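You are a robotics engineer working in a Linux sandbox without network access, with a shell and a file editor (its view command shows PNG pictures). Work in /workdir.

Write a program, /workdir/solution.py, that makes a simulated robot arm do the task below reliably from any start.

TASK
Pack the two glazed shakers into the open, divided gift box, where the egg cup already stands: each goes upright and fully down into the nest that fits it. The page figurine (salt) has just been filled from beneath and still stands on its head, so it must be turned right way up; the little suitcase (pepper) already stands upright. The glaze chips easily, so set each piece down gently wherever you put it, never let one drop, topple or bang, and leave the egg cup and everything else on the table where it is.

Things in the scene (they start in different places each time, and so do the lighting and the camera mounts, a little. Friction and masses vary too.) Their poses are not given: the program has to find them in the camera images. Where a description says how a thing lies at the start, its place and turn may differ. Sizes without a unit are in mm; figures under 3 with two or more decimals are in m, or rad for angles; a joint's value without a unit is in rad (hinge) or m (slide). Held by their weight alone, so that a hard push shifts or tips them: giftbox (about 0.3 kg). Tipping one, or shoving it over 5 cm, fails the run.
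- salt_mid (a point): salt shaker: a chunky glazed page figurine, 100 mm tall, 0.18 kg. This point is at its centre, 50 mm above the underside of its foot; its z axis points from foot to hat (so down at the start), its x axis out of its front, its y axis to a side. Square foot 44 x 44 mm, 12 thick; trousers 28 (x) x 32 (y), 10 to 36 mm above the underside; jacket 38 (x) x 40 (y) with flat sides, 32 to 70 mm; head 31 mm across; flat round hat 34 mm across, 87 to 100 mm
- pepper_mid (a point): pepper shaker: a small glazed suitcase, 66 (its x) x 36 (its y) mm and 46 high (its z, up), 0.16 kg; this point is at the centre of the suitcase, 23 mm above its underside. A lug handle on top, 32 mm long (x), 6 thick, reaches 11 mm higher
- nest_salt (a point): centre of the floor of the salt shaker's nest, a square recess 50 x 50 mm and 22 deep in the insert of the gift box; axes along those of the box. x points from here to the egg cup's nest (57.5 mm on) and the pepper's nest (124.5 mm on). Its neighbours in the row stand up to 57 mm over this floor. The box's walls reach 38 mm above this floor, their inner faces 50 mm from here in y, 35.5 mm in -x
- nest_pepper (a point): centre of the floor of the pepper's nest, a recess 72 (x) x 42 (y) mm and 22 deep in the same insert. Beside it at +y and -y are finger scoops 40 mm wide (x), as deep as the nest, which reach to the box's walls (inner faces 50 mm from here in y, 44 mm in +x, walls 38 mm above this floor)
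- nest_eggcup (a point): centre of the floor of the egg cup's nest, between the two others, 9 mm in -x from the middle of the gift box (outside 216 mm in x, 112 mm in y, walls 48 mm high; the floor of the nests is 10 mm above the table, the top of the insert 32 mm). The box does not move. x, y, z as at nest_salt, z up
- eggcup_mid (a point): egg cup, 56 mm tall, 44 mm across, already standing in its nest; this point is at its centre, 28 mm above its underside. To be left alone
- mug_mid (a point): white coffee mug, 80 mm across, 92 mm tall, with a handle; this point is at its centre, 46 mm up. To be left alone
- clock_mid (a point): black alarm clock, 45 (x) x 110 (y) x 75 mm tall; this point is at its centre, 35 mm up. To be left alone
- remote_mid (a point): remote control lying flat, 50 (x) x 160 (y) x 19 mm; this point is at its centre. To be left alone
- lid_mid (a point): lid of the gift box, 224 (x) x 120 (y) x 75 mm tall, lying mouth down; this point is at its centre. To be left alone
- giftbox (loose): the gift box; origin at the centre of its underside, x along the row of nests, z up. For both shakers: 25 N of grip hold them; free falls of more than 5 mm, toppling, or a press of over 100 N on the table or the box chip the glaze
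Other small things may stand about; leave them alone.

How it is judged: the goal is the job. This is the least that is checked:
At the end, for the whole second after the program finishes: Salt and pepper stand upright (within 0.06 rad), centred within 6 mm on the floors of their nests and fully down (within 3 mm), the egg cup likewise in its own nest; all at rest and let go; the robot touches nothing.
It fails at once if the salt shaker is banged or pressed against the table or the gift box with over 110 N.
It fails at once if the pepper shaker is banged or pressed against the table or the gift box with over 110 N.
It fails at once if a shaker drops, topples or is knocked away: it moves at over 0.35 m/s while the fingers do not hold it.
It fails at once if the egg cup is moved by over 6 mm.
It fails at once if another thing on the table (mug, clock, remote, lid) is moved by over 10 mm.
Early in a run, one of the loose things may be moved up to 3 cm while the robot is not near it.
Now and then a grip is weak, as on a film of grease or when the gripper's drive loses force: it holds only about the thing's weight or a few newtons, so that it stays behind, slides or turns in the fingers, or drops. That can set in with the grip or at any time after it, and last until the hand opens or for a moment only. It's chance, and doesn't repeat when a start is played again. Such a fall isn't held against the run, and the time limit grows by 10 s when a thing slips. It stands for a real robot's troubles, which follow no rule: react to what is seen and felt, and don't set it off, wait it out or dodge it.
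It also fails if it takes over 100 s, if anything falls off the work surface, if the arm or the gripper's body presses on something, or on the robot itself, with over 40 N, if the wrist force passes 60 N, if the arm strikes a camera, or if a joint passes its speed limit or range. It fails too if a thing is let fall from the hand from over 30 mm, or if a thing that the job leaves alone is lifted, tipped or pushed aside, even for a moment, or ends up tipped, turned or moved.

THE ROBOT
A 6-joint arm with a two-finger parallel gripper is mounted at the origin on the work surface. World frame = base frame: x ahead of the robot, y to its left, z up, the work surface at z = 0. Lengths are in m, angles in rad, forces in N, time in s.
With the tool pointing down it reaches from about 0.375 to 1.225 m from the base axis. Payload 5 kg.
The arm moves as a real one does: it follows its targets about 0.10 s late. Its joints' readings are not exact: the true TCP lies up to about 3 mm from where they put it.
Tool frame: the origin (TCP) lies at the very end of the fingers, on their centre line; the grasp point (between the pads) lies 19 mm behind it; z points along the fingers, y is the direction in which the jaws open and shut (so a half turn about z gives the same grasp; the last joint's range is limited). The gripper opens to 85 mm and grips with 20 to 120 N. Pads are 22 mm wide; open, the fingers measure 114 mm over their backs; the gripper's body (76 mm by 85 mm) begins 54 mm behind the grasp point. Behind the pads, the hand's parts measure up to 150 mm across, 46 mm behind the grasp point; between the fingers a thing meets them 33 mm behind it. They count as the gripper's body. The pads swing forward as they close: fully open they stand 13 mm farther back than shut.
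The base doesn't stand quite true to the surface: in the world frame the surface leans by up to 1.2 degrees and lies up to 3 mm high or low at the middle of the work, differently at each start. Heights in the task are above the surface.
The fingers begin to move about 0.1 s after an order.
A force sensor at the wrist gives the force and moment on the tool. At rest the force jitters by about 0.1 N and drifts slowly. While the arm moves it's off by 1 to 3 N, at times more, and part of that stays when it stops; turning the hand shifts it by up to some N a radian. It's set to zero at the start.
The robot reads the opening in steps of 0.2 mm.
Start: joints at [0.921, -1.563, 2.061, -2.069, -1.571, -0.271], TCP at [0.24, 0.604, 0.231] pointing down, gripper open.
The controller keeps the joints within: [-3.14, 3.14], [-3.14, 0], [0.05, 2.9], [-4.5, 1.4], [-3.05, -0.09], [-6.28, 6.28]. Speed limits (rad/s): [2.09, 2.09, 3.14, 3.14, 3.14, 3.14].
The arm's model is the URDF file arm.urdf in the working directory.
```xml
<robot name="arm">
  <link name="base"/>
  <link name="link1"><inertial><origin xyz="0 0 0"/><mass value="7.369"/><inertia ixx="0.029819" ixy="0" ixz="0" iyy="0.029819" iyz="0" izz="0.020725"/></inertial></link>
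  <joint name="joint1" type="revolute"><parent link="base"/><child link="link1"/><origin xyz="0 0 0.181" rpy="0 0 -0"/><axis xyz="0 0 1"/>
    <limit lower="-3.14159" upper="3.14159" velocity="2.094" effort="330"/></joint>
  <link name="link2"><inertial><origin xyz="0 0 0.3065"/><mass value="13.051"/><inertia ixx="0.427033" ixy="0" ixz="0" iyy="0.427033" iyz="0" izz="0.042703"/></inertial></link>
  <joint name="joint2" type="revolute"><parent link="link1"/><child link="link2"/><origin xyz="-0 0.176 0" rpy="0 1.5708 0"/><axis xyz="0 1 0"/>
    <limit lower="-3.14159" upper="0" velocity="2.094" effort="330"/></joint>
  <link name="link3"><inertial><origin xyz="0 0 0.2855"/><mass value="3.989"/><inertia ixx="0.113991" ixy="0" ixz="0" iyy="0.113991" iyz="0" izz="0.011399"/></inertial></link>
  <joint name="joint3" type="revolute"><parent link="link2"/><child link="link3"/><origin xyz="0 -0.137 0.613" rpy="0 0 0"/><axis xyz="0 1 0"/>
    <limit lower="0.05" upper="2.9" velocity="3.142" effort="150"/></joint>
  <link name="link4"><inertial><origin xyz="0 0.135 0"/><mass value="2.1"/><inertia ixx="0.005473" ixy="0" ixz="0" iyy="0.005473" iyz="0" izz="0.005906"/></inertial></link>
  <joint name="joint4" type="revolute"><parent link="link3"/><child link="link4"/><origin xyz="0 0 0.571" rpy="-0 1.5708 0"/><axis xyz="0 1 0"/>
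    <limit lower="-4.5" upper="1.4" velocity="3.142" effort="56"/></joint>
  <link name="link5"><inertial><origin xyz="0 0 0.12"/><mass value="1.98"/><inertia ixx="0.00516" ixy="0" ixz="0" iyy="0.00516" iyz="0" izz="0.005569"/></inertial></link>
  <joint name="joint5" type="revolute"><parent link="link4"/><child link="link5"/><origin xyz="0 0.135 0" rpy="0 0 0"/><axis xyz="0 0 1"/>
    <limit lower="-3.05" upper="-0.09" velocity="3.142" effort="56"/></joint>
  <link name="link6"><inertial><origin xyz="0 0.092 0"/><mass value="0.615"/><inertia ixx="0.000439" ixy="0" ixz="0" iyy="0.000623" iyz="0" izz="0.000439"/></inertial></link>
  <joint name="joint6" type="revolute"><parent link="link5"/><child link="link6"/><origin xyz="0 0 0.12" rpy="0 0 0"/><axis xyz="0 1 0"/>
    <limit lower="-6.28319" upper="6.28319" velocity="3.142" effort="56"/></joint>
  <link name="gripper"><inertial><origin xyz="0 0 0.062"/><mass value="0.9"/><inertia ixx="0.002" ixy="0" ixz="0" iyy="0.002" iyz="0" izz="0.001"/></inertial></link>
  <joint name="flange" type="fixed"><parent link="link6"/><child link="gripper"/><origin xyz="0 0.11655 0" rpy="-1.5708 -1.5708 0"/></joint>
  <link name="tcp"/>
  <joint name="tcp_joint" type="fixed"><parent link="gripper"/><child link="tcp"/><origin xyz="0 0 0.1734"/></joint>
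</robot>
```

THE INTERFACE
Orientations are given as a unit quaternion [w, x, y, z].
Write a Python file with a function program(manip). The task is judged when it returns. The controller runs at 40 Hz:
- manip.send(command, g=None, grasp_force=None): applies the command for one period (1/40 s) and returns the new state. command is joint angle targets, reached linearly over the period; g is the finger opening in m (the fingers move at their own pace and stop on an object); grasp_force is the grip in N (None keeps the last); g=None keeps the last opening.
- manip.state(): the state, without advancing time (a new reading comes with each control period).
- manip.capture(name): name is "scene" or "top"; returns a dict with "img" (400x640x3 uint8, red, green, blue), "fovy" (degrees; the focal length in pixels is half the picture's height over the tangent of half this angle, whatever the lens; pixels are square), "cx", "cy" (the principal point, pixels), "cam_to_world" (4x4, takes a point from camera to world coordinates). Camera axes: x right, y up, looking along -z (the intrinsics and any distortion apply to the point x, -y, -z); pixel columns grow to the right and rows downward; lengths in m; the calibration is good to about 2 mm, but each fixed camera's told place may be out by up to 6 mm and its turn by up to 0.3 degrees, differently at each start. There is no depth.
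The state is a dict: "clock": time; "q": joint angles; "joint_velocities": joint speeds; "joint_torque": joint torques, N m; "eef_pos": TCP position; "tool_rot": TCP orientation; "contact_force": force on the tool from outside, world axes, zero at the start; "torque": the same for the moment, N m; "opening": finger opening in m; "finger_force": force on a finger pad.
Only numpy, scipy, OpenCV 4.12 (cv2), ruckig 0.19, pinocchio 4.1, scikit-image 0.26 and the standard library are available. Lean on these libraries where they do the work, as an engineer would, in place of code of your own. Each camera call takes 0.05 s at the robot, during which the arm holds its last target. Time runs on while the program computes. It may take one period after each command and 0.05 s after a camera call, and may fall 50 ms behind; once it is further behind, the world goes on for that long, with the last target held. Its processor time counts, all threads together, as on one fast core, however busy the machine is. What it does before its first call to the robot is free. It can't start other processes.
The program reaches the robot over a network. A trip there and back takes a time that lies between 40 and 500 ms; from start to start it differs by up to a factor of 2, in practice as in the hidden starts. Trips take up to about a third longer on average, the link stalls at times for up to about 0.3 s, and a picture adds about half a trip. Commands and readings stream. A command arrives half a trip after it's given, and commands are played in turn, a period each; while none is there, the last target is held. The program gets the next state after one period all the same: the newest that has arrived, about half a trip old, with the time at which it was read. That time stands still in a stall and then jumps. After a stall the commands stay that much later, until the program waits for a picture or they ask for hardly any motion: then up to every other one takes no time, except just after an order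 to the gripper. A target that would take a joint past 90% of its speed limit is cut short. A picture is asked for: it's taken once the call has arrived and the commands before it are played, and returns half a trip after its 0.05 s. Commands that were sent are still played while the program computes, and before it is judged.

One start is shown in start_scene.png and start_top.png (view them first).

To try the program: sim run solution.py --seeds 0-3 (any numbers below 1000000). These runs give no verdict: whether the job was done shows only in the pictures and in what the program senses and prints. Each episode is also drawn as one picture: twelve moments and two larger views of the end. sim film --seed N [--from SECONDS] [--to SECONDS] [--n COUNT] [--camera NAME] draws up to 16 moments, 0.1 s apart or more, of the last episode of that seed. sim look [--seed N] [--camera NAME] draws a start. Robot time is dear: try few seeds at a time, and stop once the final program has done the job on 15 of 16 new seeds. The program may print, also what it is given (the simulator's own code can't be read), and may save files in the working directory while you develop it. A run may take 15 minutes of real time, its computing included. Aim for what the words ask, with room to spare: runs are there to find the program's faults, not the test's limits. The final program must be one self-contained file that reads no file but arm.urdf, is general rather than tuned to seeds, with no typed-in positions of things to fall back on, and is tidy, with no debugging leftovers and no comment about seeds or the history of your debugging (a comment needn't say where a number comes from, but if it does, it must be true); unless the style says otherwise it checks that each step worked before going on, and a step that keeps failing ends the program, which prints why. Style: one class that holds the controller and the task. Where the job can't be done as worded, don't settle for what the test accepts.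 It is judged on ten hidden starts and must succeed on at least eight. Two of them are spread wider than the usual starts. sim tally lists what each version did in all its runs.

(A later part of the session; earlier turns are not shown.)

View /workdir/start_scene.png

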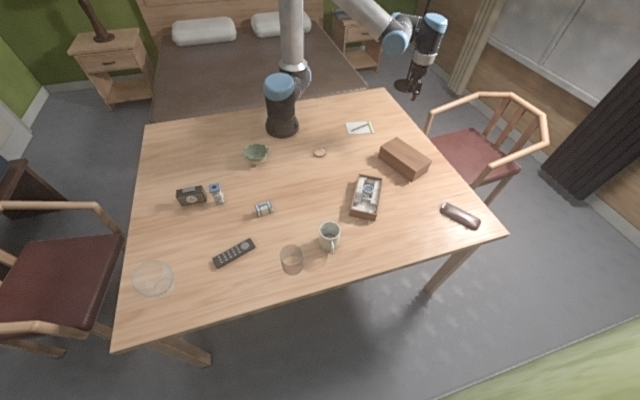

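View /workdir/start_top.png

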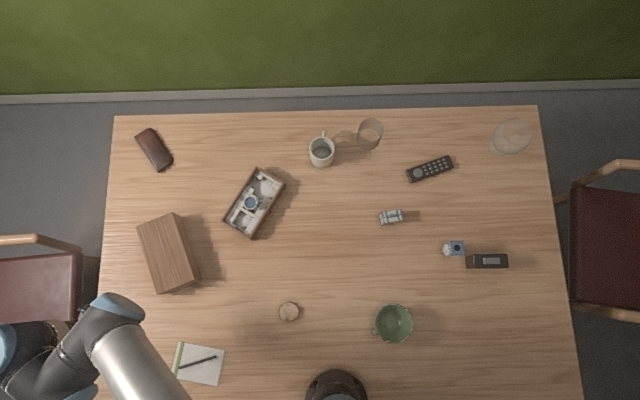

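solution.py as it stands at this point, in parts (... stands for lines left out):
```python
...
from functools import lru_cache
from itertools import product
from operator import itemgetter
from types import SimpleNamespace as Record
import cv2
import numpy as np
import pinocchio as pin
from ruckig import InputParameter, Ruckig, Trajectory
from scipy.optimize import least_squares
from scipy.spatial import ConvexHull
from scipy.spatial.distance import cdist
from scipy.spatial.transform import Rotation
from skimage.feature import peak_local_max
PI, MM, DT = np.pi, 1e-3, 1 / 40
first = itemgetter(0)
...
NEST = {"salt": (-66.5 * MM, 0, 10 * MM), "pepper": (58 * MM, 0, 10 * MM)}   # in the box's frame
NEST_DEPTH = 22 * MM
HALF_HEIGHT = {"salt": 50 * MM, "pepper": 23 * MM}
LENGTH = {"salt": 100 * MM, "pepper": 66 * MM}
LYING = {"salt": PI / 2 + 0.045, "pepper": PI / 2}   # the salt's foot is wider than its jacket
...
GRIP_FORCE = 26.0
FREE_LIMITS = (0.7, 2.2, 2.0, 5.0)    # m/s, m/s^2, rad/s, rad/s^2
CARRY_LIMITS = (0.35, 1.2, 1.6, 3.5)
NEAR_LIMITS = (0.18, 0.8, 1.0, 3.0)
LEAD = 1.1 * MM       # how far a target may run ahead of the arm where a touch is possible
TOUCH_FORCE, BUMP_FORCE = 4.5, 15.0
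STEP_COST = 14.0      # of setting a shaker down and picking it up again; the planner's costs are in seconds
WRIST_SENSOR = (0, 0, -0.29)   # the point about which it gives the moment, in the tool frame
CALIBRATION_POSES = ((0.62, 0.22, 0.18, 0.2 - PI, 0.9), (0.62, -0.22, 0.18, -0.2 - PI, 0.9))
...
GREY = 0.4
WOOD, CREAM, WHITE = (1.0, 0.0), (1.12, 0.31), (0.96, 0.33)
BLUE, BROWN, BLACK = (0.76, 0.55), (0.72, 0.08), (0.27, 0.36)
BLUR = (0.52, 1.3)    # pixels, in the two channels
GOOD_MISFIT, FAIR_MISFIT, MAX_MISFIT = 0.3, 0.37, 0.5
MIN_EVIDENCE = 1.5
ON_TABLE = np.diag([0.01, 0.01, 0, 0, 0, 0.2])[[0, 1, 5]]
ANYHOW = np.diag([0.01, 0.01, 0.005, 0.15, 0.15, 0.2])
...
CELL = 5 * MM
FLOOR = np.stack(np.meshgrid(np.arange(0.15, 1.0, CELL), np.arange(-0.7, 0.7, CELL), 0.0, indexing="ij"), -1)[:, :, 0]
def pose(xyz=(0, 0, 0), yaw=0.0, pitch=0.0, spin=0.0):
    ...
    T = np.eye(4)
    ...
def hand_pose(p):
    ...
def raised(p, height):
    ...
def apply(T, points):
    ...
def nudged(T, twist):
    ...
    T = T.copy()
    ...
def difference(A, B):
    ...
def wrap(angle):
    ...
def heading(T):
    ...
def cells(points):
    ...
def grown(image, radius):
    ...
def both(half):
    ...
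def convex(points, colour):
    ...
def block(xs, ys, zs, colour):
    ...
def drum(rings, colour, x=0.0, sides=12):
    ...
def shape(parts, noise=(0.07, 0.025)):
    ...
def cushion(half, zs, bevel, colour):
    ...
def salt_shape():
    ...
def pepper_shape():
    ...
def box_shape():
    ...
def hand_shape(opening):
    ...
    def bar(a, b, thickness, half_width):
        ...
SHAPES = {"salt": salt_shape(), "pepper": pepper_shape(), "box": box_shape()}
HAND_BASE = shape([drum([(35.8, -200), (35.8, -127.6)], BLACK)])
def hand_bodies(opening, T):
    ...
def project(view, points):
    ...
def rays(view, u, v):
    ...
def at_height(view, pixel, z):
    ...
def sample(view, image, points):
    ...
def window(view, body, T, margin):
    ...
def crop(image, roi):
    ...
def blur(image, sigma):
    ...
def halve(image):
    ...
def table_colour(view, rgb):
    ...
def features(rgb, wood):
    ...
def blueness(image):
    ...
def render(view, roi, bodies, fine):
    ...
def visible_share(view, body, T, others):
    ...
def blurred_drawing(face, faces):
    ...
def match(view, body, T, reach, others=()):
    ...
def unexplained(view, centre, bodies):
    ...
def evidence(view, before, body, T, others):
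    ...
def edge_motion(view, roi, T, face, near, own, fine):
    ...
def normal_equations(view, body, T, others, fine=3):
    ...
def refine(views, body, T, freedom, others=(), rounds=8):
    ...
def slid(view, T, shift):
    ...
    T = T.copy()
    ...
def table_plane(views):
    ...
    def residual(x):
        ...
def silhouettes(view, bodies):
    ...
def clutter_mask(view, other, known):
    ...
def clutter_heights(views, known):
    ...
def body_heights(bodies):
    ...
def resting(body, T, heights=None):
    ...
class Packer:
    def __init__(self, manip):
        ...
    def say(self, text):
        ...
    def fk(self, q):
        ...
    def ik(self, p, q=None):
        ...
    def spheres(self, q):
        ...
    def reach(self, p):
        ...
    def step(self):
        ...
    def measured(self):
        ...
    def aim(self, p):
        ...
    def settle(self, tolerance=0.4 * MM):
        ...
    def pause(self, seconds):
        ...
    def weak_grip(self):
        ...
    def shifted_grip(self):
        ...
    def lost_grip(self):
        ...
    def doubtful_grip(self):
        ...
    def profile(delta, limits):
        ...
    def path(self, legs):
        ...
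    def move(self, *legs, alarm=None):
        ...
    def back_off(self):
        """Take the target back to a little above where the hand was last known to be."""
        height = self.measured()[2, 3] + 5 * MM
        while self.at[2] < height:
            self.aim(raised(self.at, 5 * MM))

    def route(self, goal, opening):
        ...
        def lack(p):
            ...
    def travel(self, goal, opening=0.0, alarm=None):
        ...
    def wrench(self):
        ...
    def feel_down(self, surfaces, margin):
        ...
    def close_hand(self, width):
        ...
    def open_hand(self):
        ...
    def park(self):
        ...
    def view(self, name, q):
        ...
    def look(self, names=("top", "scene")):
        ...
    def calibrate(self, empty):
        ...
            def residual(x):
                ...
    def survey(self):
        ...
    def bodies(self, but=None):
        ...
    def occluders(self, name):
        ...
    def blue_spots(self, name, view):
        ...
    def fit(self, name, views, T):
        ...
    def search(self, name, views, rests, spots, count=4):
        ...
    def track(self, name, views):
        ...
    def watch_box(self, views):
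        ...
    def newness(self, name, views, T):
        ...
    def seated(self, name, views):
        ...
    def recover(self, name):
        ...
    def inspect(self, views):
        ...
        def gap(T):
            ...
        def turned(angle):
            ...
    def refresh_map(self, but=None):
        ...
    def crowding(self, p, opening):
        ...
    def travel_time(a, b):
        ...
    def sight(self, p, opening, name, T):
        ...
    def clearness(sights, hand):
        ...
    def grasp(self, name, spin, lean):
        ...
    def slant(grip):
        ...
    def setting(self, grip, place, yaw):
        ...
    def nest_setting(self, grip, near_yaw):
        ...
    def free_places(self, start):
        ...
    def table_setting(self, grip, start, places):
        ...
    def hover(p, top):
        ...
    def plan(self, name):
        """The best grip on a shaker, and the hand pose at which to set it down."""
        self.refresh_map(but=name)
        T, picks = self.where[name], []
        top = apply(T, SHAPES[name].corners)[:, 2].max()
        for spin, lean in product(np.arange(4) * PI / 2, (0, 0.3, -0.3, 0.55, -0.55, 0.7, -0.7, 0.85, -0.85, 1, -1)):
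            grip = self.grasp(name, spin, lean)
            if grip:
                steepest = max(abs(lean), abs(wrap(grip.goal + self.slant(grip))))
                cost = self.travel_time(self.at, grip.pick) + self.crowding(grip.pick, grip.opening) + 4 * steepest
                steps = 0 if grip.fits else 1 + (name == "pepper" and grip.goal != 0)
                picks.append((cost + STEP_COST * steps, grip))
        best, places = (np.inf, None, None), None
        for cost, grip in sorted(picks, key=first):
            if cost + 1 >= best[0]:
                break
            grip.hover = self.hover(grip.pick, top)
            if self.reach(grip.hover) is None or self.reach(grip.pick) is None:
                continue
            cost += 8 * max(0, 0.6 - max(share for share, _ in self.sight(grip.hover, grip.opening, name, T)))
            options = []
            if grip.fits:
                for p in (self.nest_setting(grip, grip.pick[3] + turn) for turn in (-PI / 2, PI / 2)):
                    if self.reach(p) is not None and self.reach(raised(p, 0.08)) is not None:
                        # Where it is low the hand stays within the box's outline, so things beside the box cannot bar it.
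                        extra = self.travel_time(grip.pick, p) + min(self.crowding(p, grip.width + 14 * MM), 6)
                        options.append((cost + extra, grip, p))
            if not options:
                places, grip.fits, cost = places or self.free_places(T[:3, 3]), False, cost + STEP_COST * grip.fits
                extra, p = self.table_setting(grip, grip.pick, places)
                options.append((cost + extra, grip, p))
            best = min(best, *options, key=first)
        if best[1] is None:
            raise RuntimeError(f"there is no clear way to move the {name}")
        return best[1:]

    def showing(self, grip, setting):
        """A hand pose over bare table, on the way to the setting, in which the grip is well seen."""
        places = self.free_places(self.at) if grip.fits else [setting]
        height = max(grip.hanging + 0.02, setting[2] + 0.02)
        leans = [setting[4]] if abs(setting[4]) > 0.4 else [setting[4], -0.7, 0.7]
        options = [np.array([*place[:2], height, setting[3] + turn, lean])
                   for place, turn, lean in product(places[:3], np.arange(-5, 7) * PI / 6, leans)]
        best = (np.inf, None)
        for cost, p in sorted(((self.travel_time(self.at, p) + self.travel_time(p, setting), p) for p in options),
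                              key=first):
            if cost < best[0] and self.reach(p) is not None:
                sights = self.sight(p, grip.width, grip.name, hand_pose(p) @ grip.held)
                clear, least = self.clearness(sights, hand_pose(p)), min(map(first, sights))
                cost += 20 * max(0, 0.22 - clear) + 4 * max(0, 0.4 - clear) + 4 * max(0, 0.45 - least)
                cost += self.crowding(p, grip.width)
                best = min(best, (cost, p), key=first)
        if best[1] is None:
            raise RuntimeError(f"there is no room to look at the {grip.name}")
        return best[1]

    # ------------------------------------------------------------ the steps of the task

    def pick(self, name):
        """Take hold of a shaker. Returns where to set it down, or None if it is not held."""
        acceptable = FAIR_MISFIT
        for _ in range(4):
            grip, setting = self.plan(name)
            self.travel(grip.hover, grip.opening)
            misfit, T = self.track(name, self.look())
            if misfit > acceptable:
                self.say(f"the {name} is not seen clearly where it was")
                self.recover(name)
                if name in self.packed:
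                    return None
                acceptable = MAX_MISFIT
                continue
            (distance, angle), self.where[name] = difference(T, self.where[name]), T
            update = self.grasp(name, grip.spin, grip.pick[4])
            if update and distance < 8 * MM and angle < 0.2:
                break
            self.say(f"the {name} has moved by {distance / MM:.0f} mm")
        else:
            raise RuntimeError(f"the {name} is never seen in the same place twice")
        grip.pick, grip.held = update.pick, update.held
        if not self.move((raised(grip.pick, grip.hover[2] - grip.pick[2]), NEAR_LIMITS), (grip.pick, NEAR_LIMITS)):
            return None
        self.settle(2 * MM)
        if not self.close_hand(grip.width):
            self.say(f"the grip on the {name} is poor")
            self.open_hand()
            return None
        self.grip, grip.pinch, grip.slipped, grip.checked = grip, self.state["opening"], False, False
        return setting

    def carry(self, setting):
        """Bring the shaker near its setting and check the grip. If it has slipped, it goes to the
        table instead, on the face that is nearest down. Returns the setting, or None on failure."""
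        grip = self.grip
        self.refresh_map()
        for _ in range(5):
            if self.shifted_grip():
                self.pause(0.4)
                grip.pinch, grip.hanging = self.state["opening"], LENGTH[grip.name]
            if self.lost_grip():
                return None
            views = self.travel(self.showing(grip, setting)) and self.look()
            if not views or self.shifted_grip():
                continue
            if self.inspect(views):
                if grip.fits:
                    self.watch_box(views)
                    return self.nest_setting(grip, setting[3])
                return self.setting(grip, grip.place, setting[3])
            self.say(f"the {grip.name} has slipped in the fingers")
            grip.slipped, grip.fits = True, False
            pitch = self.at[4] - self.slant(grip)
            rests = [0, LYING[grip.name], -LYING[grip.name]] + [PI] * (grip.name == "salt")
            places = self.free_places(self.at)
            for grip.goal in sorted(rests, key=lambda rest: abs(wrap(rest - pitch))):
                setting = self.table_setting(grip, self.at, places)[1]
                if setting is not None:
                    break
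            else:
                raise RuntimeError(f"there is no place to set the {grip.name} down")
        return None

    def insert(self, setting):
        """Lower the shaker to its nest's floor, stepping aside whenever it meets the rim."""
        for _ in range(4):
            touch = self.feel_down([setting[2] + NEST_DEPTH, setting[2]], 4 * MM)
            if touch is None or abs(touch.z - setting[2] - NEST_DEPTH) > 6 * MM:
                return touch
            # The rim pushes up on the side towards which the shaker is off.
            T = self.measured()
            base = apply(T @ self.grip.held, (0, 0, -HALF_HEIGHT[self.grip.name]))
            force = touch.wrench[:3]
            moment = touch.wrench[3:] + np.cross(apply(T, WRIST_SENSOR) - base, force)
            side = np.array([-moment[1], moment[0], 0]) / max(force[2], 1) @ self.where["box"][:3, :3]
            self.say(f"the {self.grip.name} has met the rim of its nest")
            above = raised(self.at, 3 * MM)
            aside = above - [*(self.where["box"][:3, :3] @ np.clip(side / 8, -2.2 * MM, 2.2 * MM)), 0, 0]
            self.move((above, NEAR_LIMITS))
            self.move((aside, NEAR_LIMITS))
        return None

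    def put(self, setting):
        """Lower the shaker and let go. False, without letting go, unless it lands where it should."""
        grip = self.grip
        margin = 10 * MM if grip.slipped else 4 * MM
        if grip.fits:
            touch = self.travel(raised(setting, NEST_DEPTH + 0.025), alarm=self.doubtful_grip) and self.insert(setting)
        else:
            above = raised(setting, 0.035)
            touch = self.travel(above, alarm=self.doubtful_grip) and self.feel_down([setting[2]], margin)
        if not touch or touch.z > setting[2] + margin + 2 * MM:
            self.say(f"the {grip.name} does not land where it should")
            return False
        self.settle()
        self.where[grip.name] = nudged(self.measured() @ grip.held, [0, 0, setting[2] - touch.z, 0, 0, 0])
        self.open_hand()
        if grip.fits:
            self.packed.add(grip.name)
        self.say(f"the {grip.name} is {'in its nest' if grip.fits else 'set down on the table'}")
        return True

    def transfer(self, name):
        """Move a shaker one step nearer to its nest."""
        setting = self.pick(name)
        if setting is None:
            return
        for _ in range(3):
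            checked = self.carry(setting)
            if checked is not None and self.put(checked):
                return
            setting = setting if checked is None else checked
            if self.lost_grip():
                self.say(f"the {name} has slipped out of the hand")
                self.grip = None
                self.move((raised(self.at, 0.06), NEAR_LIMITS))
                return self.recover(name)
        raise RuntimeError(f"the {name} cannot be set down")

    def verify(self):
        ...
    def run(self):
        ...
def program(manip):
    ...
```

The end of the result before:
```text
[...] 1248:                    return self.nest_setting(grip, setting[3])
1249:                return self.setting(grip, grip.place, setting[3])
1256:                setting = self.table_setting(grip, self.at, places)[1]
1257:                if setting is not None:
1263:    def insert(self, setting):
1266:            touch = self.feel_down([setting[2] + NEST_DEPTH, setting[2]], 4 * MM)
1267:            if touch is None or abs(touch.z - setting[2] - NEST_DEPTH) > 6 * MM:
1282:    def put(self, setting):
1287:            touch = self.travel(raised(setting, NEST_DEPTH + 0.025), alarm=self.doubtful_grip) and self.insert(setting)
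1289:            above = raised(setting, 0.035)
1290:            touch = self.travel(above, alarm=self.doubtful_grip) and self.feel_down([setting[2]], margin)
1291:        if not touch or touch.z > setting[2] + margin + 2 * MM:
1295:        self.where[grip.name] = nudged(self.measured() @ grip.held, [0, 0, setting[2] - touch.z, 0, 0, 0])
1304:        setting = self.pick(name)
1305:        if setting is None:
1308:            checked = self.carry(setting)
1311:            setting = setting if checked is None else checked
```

```bash
cd /workdir && cat > /tmp/ed.py <<'E'
s=open('solution.py').read()
def rep(a,b,n=1):
    global s
    assert s.count(a)==n,(s.count(a),a)
    s=s.replace(a,b)
rep("self.aim(raised(self.at, 5 * MM))","self.aim(raised(self.at, 7 * MM))")
rep('''"""The best grip on a shaker, and the hand pose at which to set it down."""''','''"""The best grip on a shaker; its `setting` is the hand pose at which to set it down."""''')
rep('''        if best[1] is None:
            raise RuntimeError(f"there is no clear way to move the {name}")
        return best[1:]

    def showing(self, grip, setting):
''','''        _, grip, setting = best
        if grip is None:
            raise RuntimeError(f"there is no clear way to move the {name}")
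        grip.setting = setting
        return grip

    def showing(self, grip):
''')
rep('''        places = self.free_places(self.at) if grip.fits else [setting]
''','''        setting = grip.setting
        places = self.free_places(self.at) if grip.fits else [setting]
''')
i=s.index('    def pick(self, name):');j=s.index('    def insert(self')
s=s[:i]+'''    def pick(self, name):
        """Take hold of a shaker. False if it is not held."""
        acceptable = FAIR_MISFIT
        for _ in range(4):
            grip = self.plan(name)
            self.travel(grip.hover, grip.opening)
            misfit, T = self.track(name, self.look())
            if misfit > acceptable:
                self.say(f"the {name} is not seen clearly where it was")
                self.recover(name)
                if name in self.packed:
                    return False
                acceptable = MAX_MISFIT
                continue
            (distance, angle), self.where[name] = difference(T, self.where[name]), T
            update = self.grasp(name, grip.spin, grip.pick[4])
            if update and distance < 8 * MM and angle < 0.2:
                break
            self.say(f"the {name} has moved by {distance / MM:.0f} mm")
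        else:
            raise RuntimeError(f"the {name} is never seen in the same place twice")
        grip.pick, grip.held = update.pick, update.held
        if not self.move((raised(grip.pick, grip.hover[2] - grip.pick[2]), NEAR_LIMITS), (grip.pick, NEAR_LIMITS)):
            return False
        self.settle(2 * MM)
        if not self.close_hand(grip.width):
            self.say(f"the grip on the {name} is poor")
            self.open_hand()
            return False
        self.grip, grip.pinch, grip.slipped, grip.checked = grip, self.state["opening"], False, False
        return True

    def carry(self):
        """Bring the shaker near its setting and check the grip. If it has slipped, it goes to the
        table instead, on the face that is nearest down. True once it is ready to be lowered."""
        grip = self.grip
        self.refresh_map()
        for _ in range(5):
            if self.shifted_grip():
                self.pause(0.4)
                grip.pinch, grip.hanging = self.state["opening"], LENGTH[grip.name]
            if self.lost_grip():
                return False
            views = self.travel(self.showing(grip)) and self.look()
            if not views or self.shifted_grip():
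                continue
            if self.inspect(views):
                if grip.fits:
                    self.watch_box(views)
                yaw = grip.setting[3]
                grip.setting = self.nest_setting(grip, yaw) if grip.fits else self.setting(grip, grip.place, yaw)
                return True
            self.say(f"the {grip.name} has slipped in the fingers")
            grip.slipped, grip.fits = True, False
            pitch = self.at[4] - self.slant(grip)
            rests = [0, LYING[grip.name], -LYING[grip.name]] + [PI] * (grip.name == "salt")
            places = self.free_places(self.at)
            for grip.goal in sorted(rests, key=lambda rest: abs(wrap(rest - pitch))):
                grip.setting = self.table_setting(grip, self.at, places)[1]
                if grip.setting is not None:
                    break
            else:
                raise RuntimeError(f"there is no place to set the {grip.name} down")
        return False

'''+s[j:]
rep('''    def put(self, setting):
''','''    def put(self):
''')
rep('''        grip = self.grip
        margin = 10''','''        grip, setting = self.grip, self.grip.setting
        margin = 10''')
rep('''        setting = self.pick(name)
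        if setting is None:
            return
        for _ in range(3):
            checked = self.carry(setting)
            if checked is not None and self.put(checked):
                return
            setting = setting if checked is None else checked
''','''        if not self.pick(name):
            return
        for _ in range(3):
            if self.carry() and self.put():
                return
''')
open('solution.py','w').write(s)
E
python /tmp/ed.py && cd dev && time python kin.py "range(60)" && python kin.py "range(100,130)"
```

```text
0 50922 t=34 cpu=0.3 puts=0 pen=-1000 v=0.49 the salt cannot be set down {'box': ([0.57, 0.21], np.float64(-0.3), 1), 'salt': ([0.66, -0.13], np.float64(-2.9), -1), 'pepper': ([0.38, -0.32], np.float64(0.7), 1)}

1 13255 t=33 cpu=0.5 puts=0 pen=-1000 v=0.69 the salt cannot be set down {'box': ([0.49, 0.25], np.float64(-0.1), 1), 'salt': ([0.55, -0.03], np.float64(-2.0), -1), 'pepper': ([0.43, -0.35], np.float64(1.2), 1)}

2 81540 t=35 cpu=0.3 puts=0 pen=-28 v=0.75 the salt cannot be set down {'box': ([0.61, 0.11], np.float64(-0.3), 1), 'salt': ([0.41, -0.37], np.float64(-2.3), -1), 'pepper': ([0.61, -0.08], np.float64(1.3), 1)}

3 43803 t=34 cpu=0.5 puts=0 pen=-1000 v=0.75 the salt cannot be set down {'box': ([0.64, 0.13], np.float64(0.3), 1), 'salt': ([0.49, -0.07], np.float64(-3.1), -1), 'pepper': ([0.45, -0.25], np.float64(1.6), 1)}

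4 28811 t=34 cpu=0.3 puts=0 pen=-1000 v=0.53 the salt cannot be set down {'box': ([0.61, 0.14], np.float64(0.3), 1), 'salt': ([0.66, -0.1], np.float64(-2.6), -1), 'pepper': ([0.46, -0.3], np.float64(0.8), 1)}

5 87195 t=33 cpu=0.3 puts=0 pen=-1000 v=0.70 the salt cannot be set down {'box': ([0.48, 0.09], np.float64(-0.4), 1), 'salt': ([0.55, -0.22], np.float64(-1.9), -1), 'pepper': ([0.64, -0.17], np.float64(0.3), 1)}

6 83957 t=34 cpu=0.4 puts=0 pen=-1000 v=0.75 the salt cannot be set down {'box': ([0.5, 0.28], np.float64(-0.6), 1), 'salt': ([0.39, -0.37], np.float64(-2.7), -1), 'pepper': ([0.59, -0.29], np.float64(2.6), 1)}

7 14785 t=33 cpu=0.3 puts=0 pen=-1000 v=0.75 the salt cannot be set down {'box': ([0.44, 0.28], np.float64(-0.4), 1), 'salt': ([0.52, -0.31], np.float64(-2.4), -1), 'pepper': ([0.65, -0.16], np.float64(1.1), 1)}

8 34237 t=33 cpu=0.4 puts=0 pen=-1000 v=0.66 the salt cannot be set down {'box': ([0.65, 0.1], np.float64(-0.6), 1), 'salt': ([0.61, -0.18], np.float64(-2.6), -1), 'pepper': ([0.49, -0.32], np.float64(0.4), 1)}

9 39882 t=34 cpu=0.3 puts=0 pen=-1000 v=0.75 the salt cannot be set down {'box': ([0.62, 0.22], np.float64(0.5), 1), 'salt': ([0.56, -0.31], np.float64(-2.7), -1), 'pepper': ([0.67, -0.22], np.float64(1.6), 1)}

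10 59992 t=34 cpu=0.3 puts=0 pen=-1000 v=0.75 the salt cannot be set down {'box': ([0.48, 0.17], np.float64(-0.5), 1), 'salt': ([0.6, -0.05], np.float64(-2.9), -1), 'pepper': ([0.54, -0.3], np.float64(2.2), 1)}

11 34122 t=33 cpu=0.3 puts=0 pen=-1000 v=0.66 the salt cannot be set down {'box': ([0.58, 0.14], np.float64(0.1), 1), 'salt': ([0.7, -0.11], np.float64(-1.8), -1), 'pepper': ([0.58, -0.43], np.float64(1.9), 1)}

12 40547 t=33 cpu=0.3 puts=0 pen=-1000 v=0.75 the salt cannot be set down {'box': ([0.5, 0.17], np.float64(-0.5), 1), 'salt': ([0.42, -0.26], np.float64(3.1), -1), 'pepper': ([0.54, -0.2], np.float64(2.0), 1)}

13 50922 t=34 cpu=0.7 puts=0 pen=-1000 v=0.75 the salt cannot be set down {'box': ([0.68, 0.29], np.float64(0.6), 1), 'salt': ([0.6, -0.5], np.float64(-0.7), -1), 'pepper': ([0.37, -0.27], np.float64(1.9), 1)}

14 13255 t=34 cpu=0.3 puts=0 pen=-1000 v=0.62 the salt cannot be set down {'box': ([0.67, 0.14], np.float64(0.4), 1), 'salt': ([0.66, -0.13], np.float64(2.9), -1), 'pepper': ([0.58, -0.11], np.float64(-2.6), 1)}

15 81540 t=34 cpu=0.3 puts=0 pen=-1000 v=0.75 the salt cannot be set down {'box': ([0.62, 0.27], np.float64(-0.3), 1), 'salt': ([0.36, -0.2], np.float64(1.0), -1), 'pepper': ([0.64, -0.32], np.float64(-0.3), 1)}

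16 43803 t=34 cpu=0.3 puts=0 pen=-1000 v=0.75 the salt cannot be set down {'box': ([0.58, 0.16], np.float64(-0.8), 1), 'salt': ([0.49, -0.18], np.float64(0.3), -1), 'pepper': ([0.41, -0.14], np.float64(2.8), 1)}

17 28811 t=33 cpu=0.4 puts=0 pen=-1000 v=0.73 the salt cannot be set down {'box': ([0.67, 0.08], np.float64(0.1), 1), 'salt': ([0.49, -0.39], np.float64(2.5), -1), 'pepper': ([0.52, -0.18], np.float64(1.4), 1)}

18 87195 t=33 cpu=0.3 puts=0 pen=-129 v=0.62 the salt cannot be set down {'box': ([0.53, 0.25], np.float64(-0.4), 1), 'salt': ([0.61, -0.2], np.float64(3.0), -1), 'pepper': ([0.39, -0.34], np.float64(1.4), 1)}

19 83957 t=34 cpu=0.5 puts=0 pen=-75 v=0.58 the salt cannot be set down {'box': ([0.42, 0.12], np.float64(0.4), 1), 'salt': ([0.67, -0.22], np.float64(2.0), -1), 'pepper': ([0.51, -0.18], np.float64(1.3), 1)}

20 14785 t=34 cpu=0.4 puts=0 pen=-1000 v=0.70 the salt cannot be set down {'box': ([0.49, 0.17], np.float64(-0.7), 1), 'salt': ([0.56, -0.29], np.float64(0.6), -1), 'pepper': ([0.53, -0.17], np.float64(-1.4), 1)}

21 34237 t=34 cpu=0.3 puts=0 pen=-1000 v=0.75 the salt cannot be set down {'box': ([0.65, 0.21], np.float64(0.4), 1), 'salt': ([0.38, -0.17], np.float64(-0.3), -1), 'pepper': ([0.52, -0.44], np.float64(2.7), 1)}

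22 39882 t=33 cpu=0.3 puts=0 pen=-1000 v=0.57 the salt cannot be set down {'box': ([0.52, 0.09], np.float64(-0.8), 1), 'salt': ([0.61, -0.26], np.float64(-0.2), -1), 'pepper': ([0.7, -0.06], np.float64(-2.7), 1)}

23 59992 t=34 cpu=0.5 puts=0 pen=-49 v=0.75 the salt cannot be set down {'box': ([0.62, 0.22], np.float64(-0.7), 1), 'salt': ([0.39, -0.16], np.float64(-1.0), -1), 'pepper': ([0.42, -0.39], np.float64(1.3), 1)}

24 34122 t=33 cpu=0.5 puts=0 pen=-1000 v=0.75 the salt cannot be set down {'box': ([0.51, 0.15], np.float64(0.1), 1), 'salt': ([0.55, -0.21], np.float64(-2.7), -1), 'pepper': ([0.68, -0.13], np.float64(-0.5), 1)}

25 40547 t=34 cpu=0.3 puts=0 pen=-1000 v=0.75 the salt cannot be set down {'box': ([0.45, 0.03], np.float64(-0.5), 1), 'salt': ([0.43, -0.1], np.float64(-0.6), -1), 'pepper': ([0.57, -0.19], np.float64(1.7), 1)}

26 50922 t=33 cpu=0.4 puts=0 pen=-139 v=0.75 the salt cannot be set down {'box': ([0.63, 0.27], np.float64(0.1), 1), 'salt': ([0.61, -0.41], np.float64(-2.8), -1), 'pepper': ([0.41, -0.24], np.float64(-0.9), 1)}

27 13255 t=34 cpu=0.5 puts=0 pen=-1000 v=0.75 the salt cannot be set down {'box': ([0.5, 0.31], np.float64(0.6), 1), 'salt': ([0.34, -0.4], np.float64(1.9), -1), 'pepper': ([0.49, -0.11], np.float64(-1.4), 1)}

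28 81540 t=34 cpu=0.5 puts=0 pen=-101 v=0.66 the salt cannot be set down {'box': ([0.67, 0.3], np.float64(0.5), 1), 'salt': ([0.68, -0.46], np.float64(-0.4), -1), 'pepper': ([0.48, -0.41], np.float64(0.1), 1)}

29 43803 t=34 cpu=0.4 puts=0 pen=-1000 v=0.75 the salt cannot be set down {'box': ([0.42, 0.18], np.float64(0.0), 1), 'salt': ([0.51, -0.3], np.float64(0.3), -1), 'pepper': ([0.44, -0.09], np.float64(0.7), 1)}

30 28811 t=33 cpu=0.3 puts=0 pen=-1000 v=0.68 the salt cannot be set down {'box': ([0.48, 0.16], np.float64(-0.8), 1), 'salt': ([0.59, -0.09], np.float64(-0.9), -1), 'pepper': ([0.48, -0.44], np.float64(-0.6), 1)}

31 87195 t=33 cpu=0.3 puts=0 pen=-1000 v=0.65 the salt cannot be set down {'box': ([0.69, 0.05], np.float64(0.3), 1), 'salt': ([0.54, -0.15], np.float64(0.4), -1), 'pepper': ([0.36, -0.41], np.float64(2.9), 1)}

32 83957 t=34 cpu=0.5 puts=0 pen=-1000 v=0.75 the salt cannot be set down {'box': ([0.45, 0.2], np.float64(-0.2), 1), 'salt': ([0.48, -0.14], np.float64(-0.3), -1), 'pepper': ([0.75, -0.15], np.float64(2.0), 1)}

33 14785 t=34 cpu=0.3 puts=0 pen=-1000 v=0.75 the salt cannot be set down {'box': ([0.54, 0.2], np.float64(0.8), 1), 'salt': ([0.45, -0.19], np.float64(2.3), -1), 'pepper': ([0.66, -0.22], np.float64(-1.8), 1)}

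34 34237 t=33 cpu=0.5 puts=0 pen=-1000 v=0.49 the salt cannot be set down {'box': ([0.4, 0.29], np.float64(-0.5), 1), 'salt': ([0.61, -0.25], np.float64(-1.4), -1), 'pepper': ([0.66, -0.41], np.float64(2.2), 1)}

35 39882 t=34 cpu=0.4 puts=0 pen=-70 v=0.52 the salt cannot be set down {'box': ([0.51, 0.17], np.float64(0.8), 1), 'salt': ([0.74, -0.45], np.float64(0.1), -1), 'pepper': ([0.53, -0.03], np.float64(1.9), 1)}

36 59992 t=33 cpu=0.3 puts=0 pen=-1000 v=0.52 the salt cannot be set down {'box': ([0.46, 0.15], np.float64(0.7), 1), 'salt': ([0.51, -0.14], np.float64(-3.1), -1), 'pepper': ([0.56, -0.04], np.float64(-1.5), 1)}

37 34122 t=33 cpu=0.5 puts=0 pen=-1000 v=0.57 the salt cannot be set down {'box': ([0.63, 0.23], np.float64(-0.8), 1), 'salt': ([0.64, -0.33], np.float64(2.8), -1), 'pepper': ([0.75, -0.47], np.float64(-1.9), 1)}

38 40547 t=33 cpu=0.5 puts=0 pen=-1000 v=0.50 the salt cannot be set down {'box': ([0.56, 0.1], np.float64(0.4), 1), 'salt': ([0.61, -0.02], np.float64(0.4), -1), 'pepper': ([0.54, -0.43], np.float64(-2.6), 1)}

39 50922 t=33 cpu=0.4 puts=0 pen=-1000 v=0.75 the salt cannot be set down {'box': ([0.56, 0.19], np.float64(-0.7), 1), 'salt': ([0.47, -0.2], np.float64(-1.4), -1), 'pepper': ([0.4, -0.38], np.float64(2.6), 1)}

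40 13255 t=34 cpu=0.5 puts=0 pen=-1000 v=0.75 the salt cannot be set down {'box': ([0.63, 0.24], np.float64(0.8), 1), 'salt': ([0.54, -0.32], np.float64(-2.5), -1), 'pepper': ([0.65, -0.44], np.float64(-2.3), 1)}

41 81540 t=33 cpu=0.6 puts=0 pen=-1000 v=0.75 the salt cannot be set down {'box': ([0.71, 0.26], np.float64(-0.7), 1), 'salt': ([0.69, -0.06], np.float64(2.2), -1), 'pepper': ([0.55, -0.19], np.float64(-1.0), 1)}

42 43803 t=33 cpu=0.3 puts=0 pen=-119 v=0.63 the salt cannot be set down {'box': ([0.65, 0.16], np.float64(0.7), 1), 'salt': ([0.63, -0.45], np.float64(-0.3), -1), 'pepper': ([0.66, -0.09], np.float64(-2.2), 1)}

43 28811 t=33 cpu=0.5 puts=0 pen=-1000 v=0.71 the salt cannot be set down {'box': ([0.67, 0.21], np.float64(-0.5), 1), 'salt': ([0.66, -0.36], np.float64(2.7), -1), 'pepper': ([0.53, -0.0], np.float64(2.4), 1)}

44 87195 t=33 cpu=0.4 puts=0 pen=-1000 v=0.63 the salt cannot be set down {'box': ([0.44, 0.11], np.float64(-0.2), 1), 'salt': ([0.41, -0.32], np.float64(-2.1), -1), 'pepper': ([0.6, -0.0], np.float64(-0.5), 1)}

45 83957 t=33 cpu=0.4 puts=0 pen=-112 v=0.74 the salt cannot be set down {'box': ([0.58, 0.19], np.float64(0.5), 1), 'salt': ([0.67, -0.19], np.float64(2.6), -1), 'pepper': ([0.54, -0.08], np.float64(2.2), 1)}

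46 14785 t=33 cpu=0.9 puts=0 pen=-123 v=0.61 the salt cannot be set down {'box': ([0.6, 0.26], np.float64(0.0), 1), 'salt': ([0.67, -0.47], np.float64(-1.8), -1), 'pepper': ([0.5, -0.33], np.float64(-1.5), 1)}

47 34237 t=34 cpu=0.3 puts=0 pen=-1000 v=0.75 the salt cannot be set down {'box': ([0.64, 0.26], np.float64(-0.1), 1), 'salt': ([0.42, -0.05], np.float64(-3.1), -1), 'pepper': ([0.57, -0.07], np.float64(0.7), 1)}

48 39882 t=33 cpu=0.5 puts=0 pen=-1000 v=0.66 the salt cannot be set down {'box': ([0.52, 0.21], np.float64(0.0), 1), 'salt': ([0.63, -0.16], np.float64(-1.0), -1), 'pepper': ([0.54, -0.3], np.float64(-1.9), 1)}

49 59992 t=34 cpu=0.4 puts=0 pen=-1000 v=0.74 the salt cannot be set down {'box': ([0.52, 0.21], np.float64(-0.2), 1), 'salt': ([0.6, -0.16], np.float64(0.2), -1), 'pepper': ([0.5, -0.13], np.float64(2.6), 1)}

50 34122 t=34 cpu=0.5 puts=0 pen=-1000 v=0.75 the salt cannot be set down {'box': ([0.65, 0.28], np.float64(0.1), 1), 'salt': ([0.37, -0.21], np.float64(2.6), -1), 'pepper': ([0.45, 0.01], np.float64(-0.6), 1)}

51 40547 t=33 cpu=0.5 puts=0 pen=-105 v=0.61 the salt cannot be set down {'box': ([0.47, 0.27], np.float64(-0.5), 1), 'salt': ([0.68, -0.12], np.float64(2.7), -1), 'pepper': ([0.55, -0.03], np.float64(1.7), 1)}

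52 50922 t=34 cpu=0.4 puts=0 pen=-44 v=0.64 the salt cannot be set down {'box': ([0.6, 0.2], np.float64(0.0), 1), 'salt': ([0.51, -0.49], np.float64(1.6), -1), 'pepper': ([0.37, -0.25], np.float64(-0.5), 1)}

53 13255 t=34 cpu=0.5 puts=0 pen=-103 v=0.61 the salt cannot be set down {'box': ([0.4, 0.25], np.float64(-0.3), 1), 'salt': ([0.73, -0.45], np.float64(-2.1), -1), 'pepper': ([0.68, -0.14], np.float64(3.0), 1)}

54 81540 t=34 cpu=0.3 puts=0 pen=-1000 v=0.50 the salt cannot be set down {'box': ([0.47, 0.19], np.float64(-0.8), 1), 'salt': ([0.58, -0.46], np.float64(2.9), -1), 'pepper': ([0.5, -0.07], np.float64(2.7), 1)}

55 43803 t=33 cpu=0.3 puts=0 pen=-149 v=0.43 the salt cannot be set down {'box': ([0.47, 0.18], np.float64(0.5), 1), 'salt': ([0.64, -0.01], np.float64(0.5), -1), 'pepper': ([0.55, -0.32], np.float64(0.6), 1)}

56 28811 t=34 cpu=0.5 puts=0 pen=-1000 v=0.75 the salt cannot be set down {'box': ([0.63, 0.04], np.float64(0.9), 1), 'salt': ([0.59, -0.31], np.float64(-2.6), -1), 'pepper': ([0.71, -0.47], np.float64(2.1), 1)}

57 87195 t=34 cpu=0.3 puts=0 pen=-1000 v=0.68 the salt cannot be set down {'box': ([0.62, 0.17], np.float64(0.6), 1), 'salt': ([0.48, -0.3], np.float64(1.1), -1), 'pepper': ([0.52, -0.12], np.float64(-1.3), 1)}

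58 83957 t=34 cpu=0.5 puts=0 pen=-1000 v=0.71 the salt cannot be set down {'box': ([0.5, 0.07], np.float64(0.1), 1), 'salt': ([0.73, -0.22], np.float64(1.8), -1), 'pepper': ([0.53, -0.39], np.float64(0.2), 1)}

59 14785 t=34 cpu=0.3 puts=0 pen=-127 v=0.75 the salt cannot be set down {'box': ([0.59, 0.28], np.float64(-0.7), 1), 'salt': ([0.39, -0.24], np.float64(-1.3), -1), 'pepper': ([0.38, -0.37], np.float64(-2.3), 1)}

100 39882 t=33 cpu=0.4 puts=0 pen=-1000 v=0.65 the salt cannot be set down {'box': ([0.67, 0.21], np.float64(-0.4), 1), 'salt': ([0.72, -0.14], np.float64(1.3), -1), 'pepper': ([0.59, -0.22], np.float64(3.0), 0)}

101 59992 t=33 cpu=0.5 puts=0 pen=-165 v=0.74 the salt cannot be set down {'box': ([0.7, 0.14], np.float64(0.5), 1), 'salt': ([0.59, -0.35], np.float64(-0.6), -1), 'pepper': ([0.49, 0.01], np.float64(-0.1), 0)}

102 34122 t=35 cpu=0.8 puts=0 pen=-1000 v=0.75 the salt cannot be set down {'box': ([0.45, 0.21], np.float64(0.6), 1), 'salt': ([0.46, -0.14], np.float64(2.9), 0), 'pepper': ([0.58, 0.02], np.float64(0.0), 0)}

103 40547 t=34 cpu=0.6 puts=0 pen=-1000 v=0.75 the salt cannot be set down {'box': ([0.5, 0.1], np.float64(-0.6), 1), 'salt': ([0.62, -0.14], np.float64(-0.4), 1), 'pepper': ([0.54, -0.12], np.float64(-0.4), 1)}

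104 50922 t=34 cpu=0.8 puts=0 pen=-1000 v=0.75 the salt cannot be set down {'box': ([0.67, 0.24], np.float64(-0.5), 1), 'salt': ([0.39, -0.3], np.float64(1.5), 1), 'pepper': ([0.51, -0.16], np.float64(-2.8), 0)}

105 13255 t=33 cpu=0.6 puts=0 pen=-1000 v=0.75 the salt cannot be set down {'box': ([0.56, 0.15], np.float64(-0.6), 1), 'salt': ([0.57, -0.12], np.float64(-1.8), 1), 'pepper': ([0.45, -0.33], np.float64(1.7), 0)}

106 81540 t=34 cpu=0.7 puts=0 pen=-1000 v=0.75 the salt cannot be set down {'box': ([0.5, 0.09], np.float64(-0.3), 1), 'salt': ([0.4, -0.35], np.float64(0.5), -1), 'pepper': ([0.64, -0.29], np.float64(0.1), 0)}

107 43803 t=33 cpu=0.4 puts=0 pen=-1000 v=0.75 the salt cannot be set down {'box': ([0.61, 0.17], np.float64(0.0), 1), 'salt': ([0.44, -0.39], np.float64(0.4), -1), 'pepper': ([0.64, -0.04], np.float64(2.7), 0)}

108 28811 t=35 cpu=0.9 puts=0 pen=-1000 v=0.75 the salt cannot be set down {'box': ([0.67, 0.22], np.float64(-0.7), 1), 'salt': ([0.49, -0.38], np.float64(-2.5), 1), 'pepper': ([0.56, -0.21], np.float64(-0.2), 0)}

109 87195 t=34 cpu=0.5 puts=0 pen=-1000 v=0.75 the salt cannot be set down {'box': ([0.57, 0.28], np.float64(0.5), 1), 'salt': ([0.48, -0.19], np.float64(1.3), -1), 'pepper': ([0.66, -0.08], np.float64(2.8), 1)}

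110 83957 t=33 cpu=0.4 puts=0 pen=-219 v=0.75 the salt cannot be set down {'box': ([0.7, 0.18], np.float64(0.4), 1), 'salt': ([0.55, -0.38], np.float64(-0.9), -1), 'pepper': ([0.64, -0.45], np.float64(-0.3), 1)}

111 14785 t=33 cpu=0.5 puts=0 pen=-1000 v=0.75 the salt cannot be set down {'box': ([0.45, 0.08], np.float64(0.0), 1), 'salt': ([0.62, -0.1], np.float64(-2.3), 1), 'pepper': ([0.48, -0.13], np.float64(-1.0), 0)}

112 34237 t=34 cpu=0.5 puts=0 pen=-114 v=0.74 the salt cannot be set down {'box': ([0.63, 0.04], np.float64(0.6), 1), 'salt': ([0.75, -0.09], np.float64(-0.2), -1), 'pepper': ([0.42, -0.08], np.float64(3.1), 0)}

113 39882 t=34 cpu=0.4 puts=0 pen=-1000 v=0.54 the salt cannot be set down {'box': ([0.42, 0.08], np.float64(-0.7), 1), 'salt': ([0.6, -0.26], np.float64(-0.1), -1), 'pepper': ([0.55, -0.18], np.float64(-1.3), 1)}

114 59992 t=33 cpu=0.4 puts=0 pen=-1000 v=0.75 the salt cannot be set down {'box': ([0.63, 0.21], np.float64(0.3), 1), 'salt': ([0.52, -0.23], np.float64(-0.8), -1), 'pepper': ([0.41, -0.34], np.float64(1.6), 0)}

115 34122 t=35 cpu=1.1 puts=0 pen=-42 v=0.75 the salt cannot be set down {'box': ([0.62, 0.21], np.float64(0.1), 1), 'salt': ([0.68, -0.5], np.float64(0.8), 0), 'pepper': ([0.51, -0.39], np.float64(-0.2), 0)}

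116 40547 t=34 cpu=0.6 puts=0 pen=-1000 v=0.75 the salt cannot be set down {'box': ([0.7, 0.18], np.float64(0.2), 1), 'salt': ([0.47, -0.22], np.float64(2.0), 0), 'pepper': ([0.47, -0.41], np.float64(2.8), 0)}

117 50922 t=35 cpu=1.7 puts=0 pen=-1000 v=0.75 the salt cannot be set down {'box': ([0.52, 0.18], np.float64(-0.4), 1), 'salt': ([0.48, -0.25], np.float64(0.7), 0), 'pepper': ([0.72, -0.43], np.float64(2.8), 0)}

118 13255 t=33 cpu=1.5 puts=0 pen=-1000 v=0.74 the salt cannot be set down {'box': ([0.47, 0.19], np.float64(-0.9), 1), 'salt': ([0.62, -0.02], np.float64(2.8), 0), 'pepper': ([0.52, -0.25], np.float64(1.6), 0)}

119 81540 t=33 cpu=0.5 puts=0 pen=-1000 v=0.73 the salt cannot be set down {'box': ([0.71, 0.25], np.float64(0.6), 1), 'salt': ([0.4, -0.11], np.float64(0.3), -1), 'pepper': ([0.6, -0.31], np.float64(-0.7), 0)}

120 43803 t=33 cpu=0.7 puts=0 pen=-1000 v=0.70 the salt cannot be set down {'box': ([0.61, 0.2], np.float64(0.1), 1), 'salt': ([0.57, -0.31], np.float64(-0.3), 0), 'pepper': ([0.35, -0.25], np.float64(-1.0), 0)}

121 28811 t=33 cpu=0.7 puts=0 pen=-1000 v=0.75 the salt cannot be set down {'box': ([0.6, 0.12], np.float64(0.6), 1), 'salt': ([0.58, -0.19], np.float64(1.8), 1), 'pepper': ([0.5, -0.39], np.float64(-1.6), 0)}

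122 87195 t=34 cpu=0.6 puts=0 pen=-179 v=0.75 the salt cannot be set down {'box': ([0.47, 0.28], np.float64(0.0), 1), 'salt': ([0.66, -0.46], np.float64(2.4), 1), 'pepper': ([0.58, -0.45], np.float64(-2.5), 1)}

123 83957 t=34 cpu=0.7 puts=0 pen=-112 v=0.75 the salt cannot be set down {'box': ([0.46, 0.08], np.float64(0.6), 1), 'salt': ([0.56, -0.37], np.float64(-1.2), -1), 'pepper': ([0.43, -0.11], np.float64(1.0), 0)}

124 14785 t=34 cpu=0.6 puts=0 pen=-1000 v=0.75 the salt cannot be set down {'box': ([0.65, 0.27], np.float64(0.9), 1), 'salt': ([0.65, -0.16], np.float64(2.6), 1), 'pepper': ([0.59, -0.27], np.float64(-0.9), 1)}

125 34237 t=35 cpu=1.6 puts=0 pen=-1000 v=0.75 the salt cannot be set down {'box': ([0.67, 0.18], np.float64(-0.2), 1), 'salt': ([0.6, -0.12], np.float64(1.5), 0), 'pepper': ([0.46, -0.47], np.float64(0.2), 0)}

126 39882 t=34 cpu=0.7 puts=0 pen=-110 v=0.74 the salt cannot be set down {'box': ([0.4, 0.31], np.float64(-0.8), 1), 'salt': ([0.67, -0.45], np.float64(-2.4), 1), 'pepper': ([0.42, -0.35], np.float64(-1.6), 0)}

127 59992 t=33 cpu=0.8 puts=0 pen=-1000 v=0.72 the salt cannot be set down {'box': ([0.42, 0.09], np.float64(-0.4), 1), 'salt': ([0.52, -0.31], np.float64(2.3), 1), 'pepper': ([0.59, -0.08], np.float64(-2.0), 1)}

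128 34122 t=34 cpu=0.8 puts=0 pen=-1000 v=0.75 the salt cannot be set down {'box': ([0.61, 0.17], np.float64(-0.1), 1), 'salt': ([0.51, -0.46], np.float64(0.5), 1), 'pepper': ([0.39, -0.37], np.float64(-1.8), 0)}

129 40547 t=33 cpu=0.8 puts=0 pen=-137 v=0.75 the salt cannot be set down {'box': ([0.52, 0.1], np.float64(0.8), 1), 'salt': ([0.71, -0.1], np.float64(1.8), 1), 'pepper': ([0.49, -0.4], np.float64(1.2), 1)}


real	0m11.308s
user	0m40.274s
sys	0m1.211s
```

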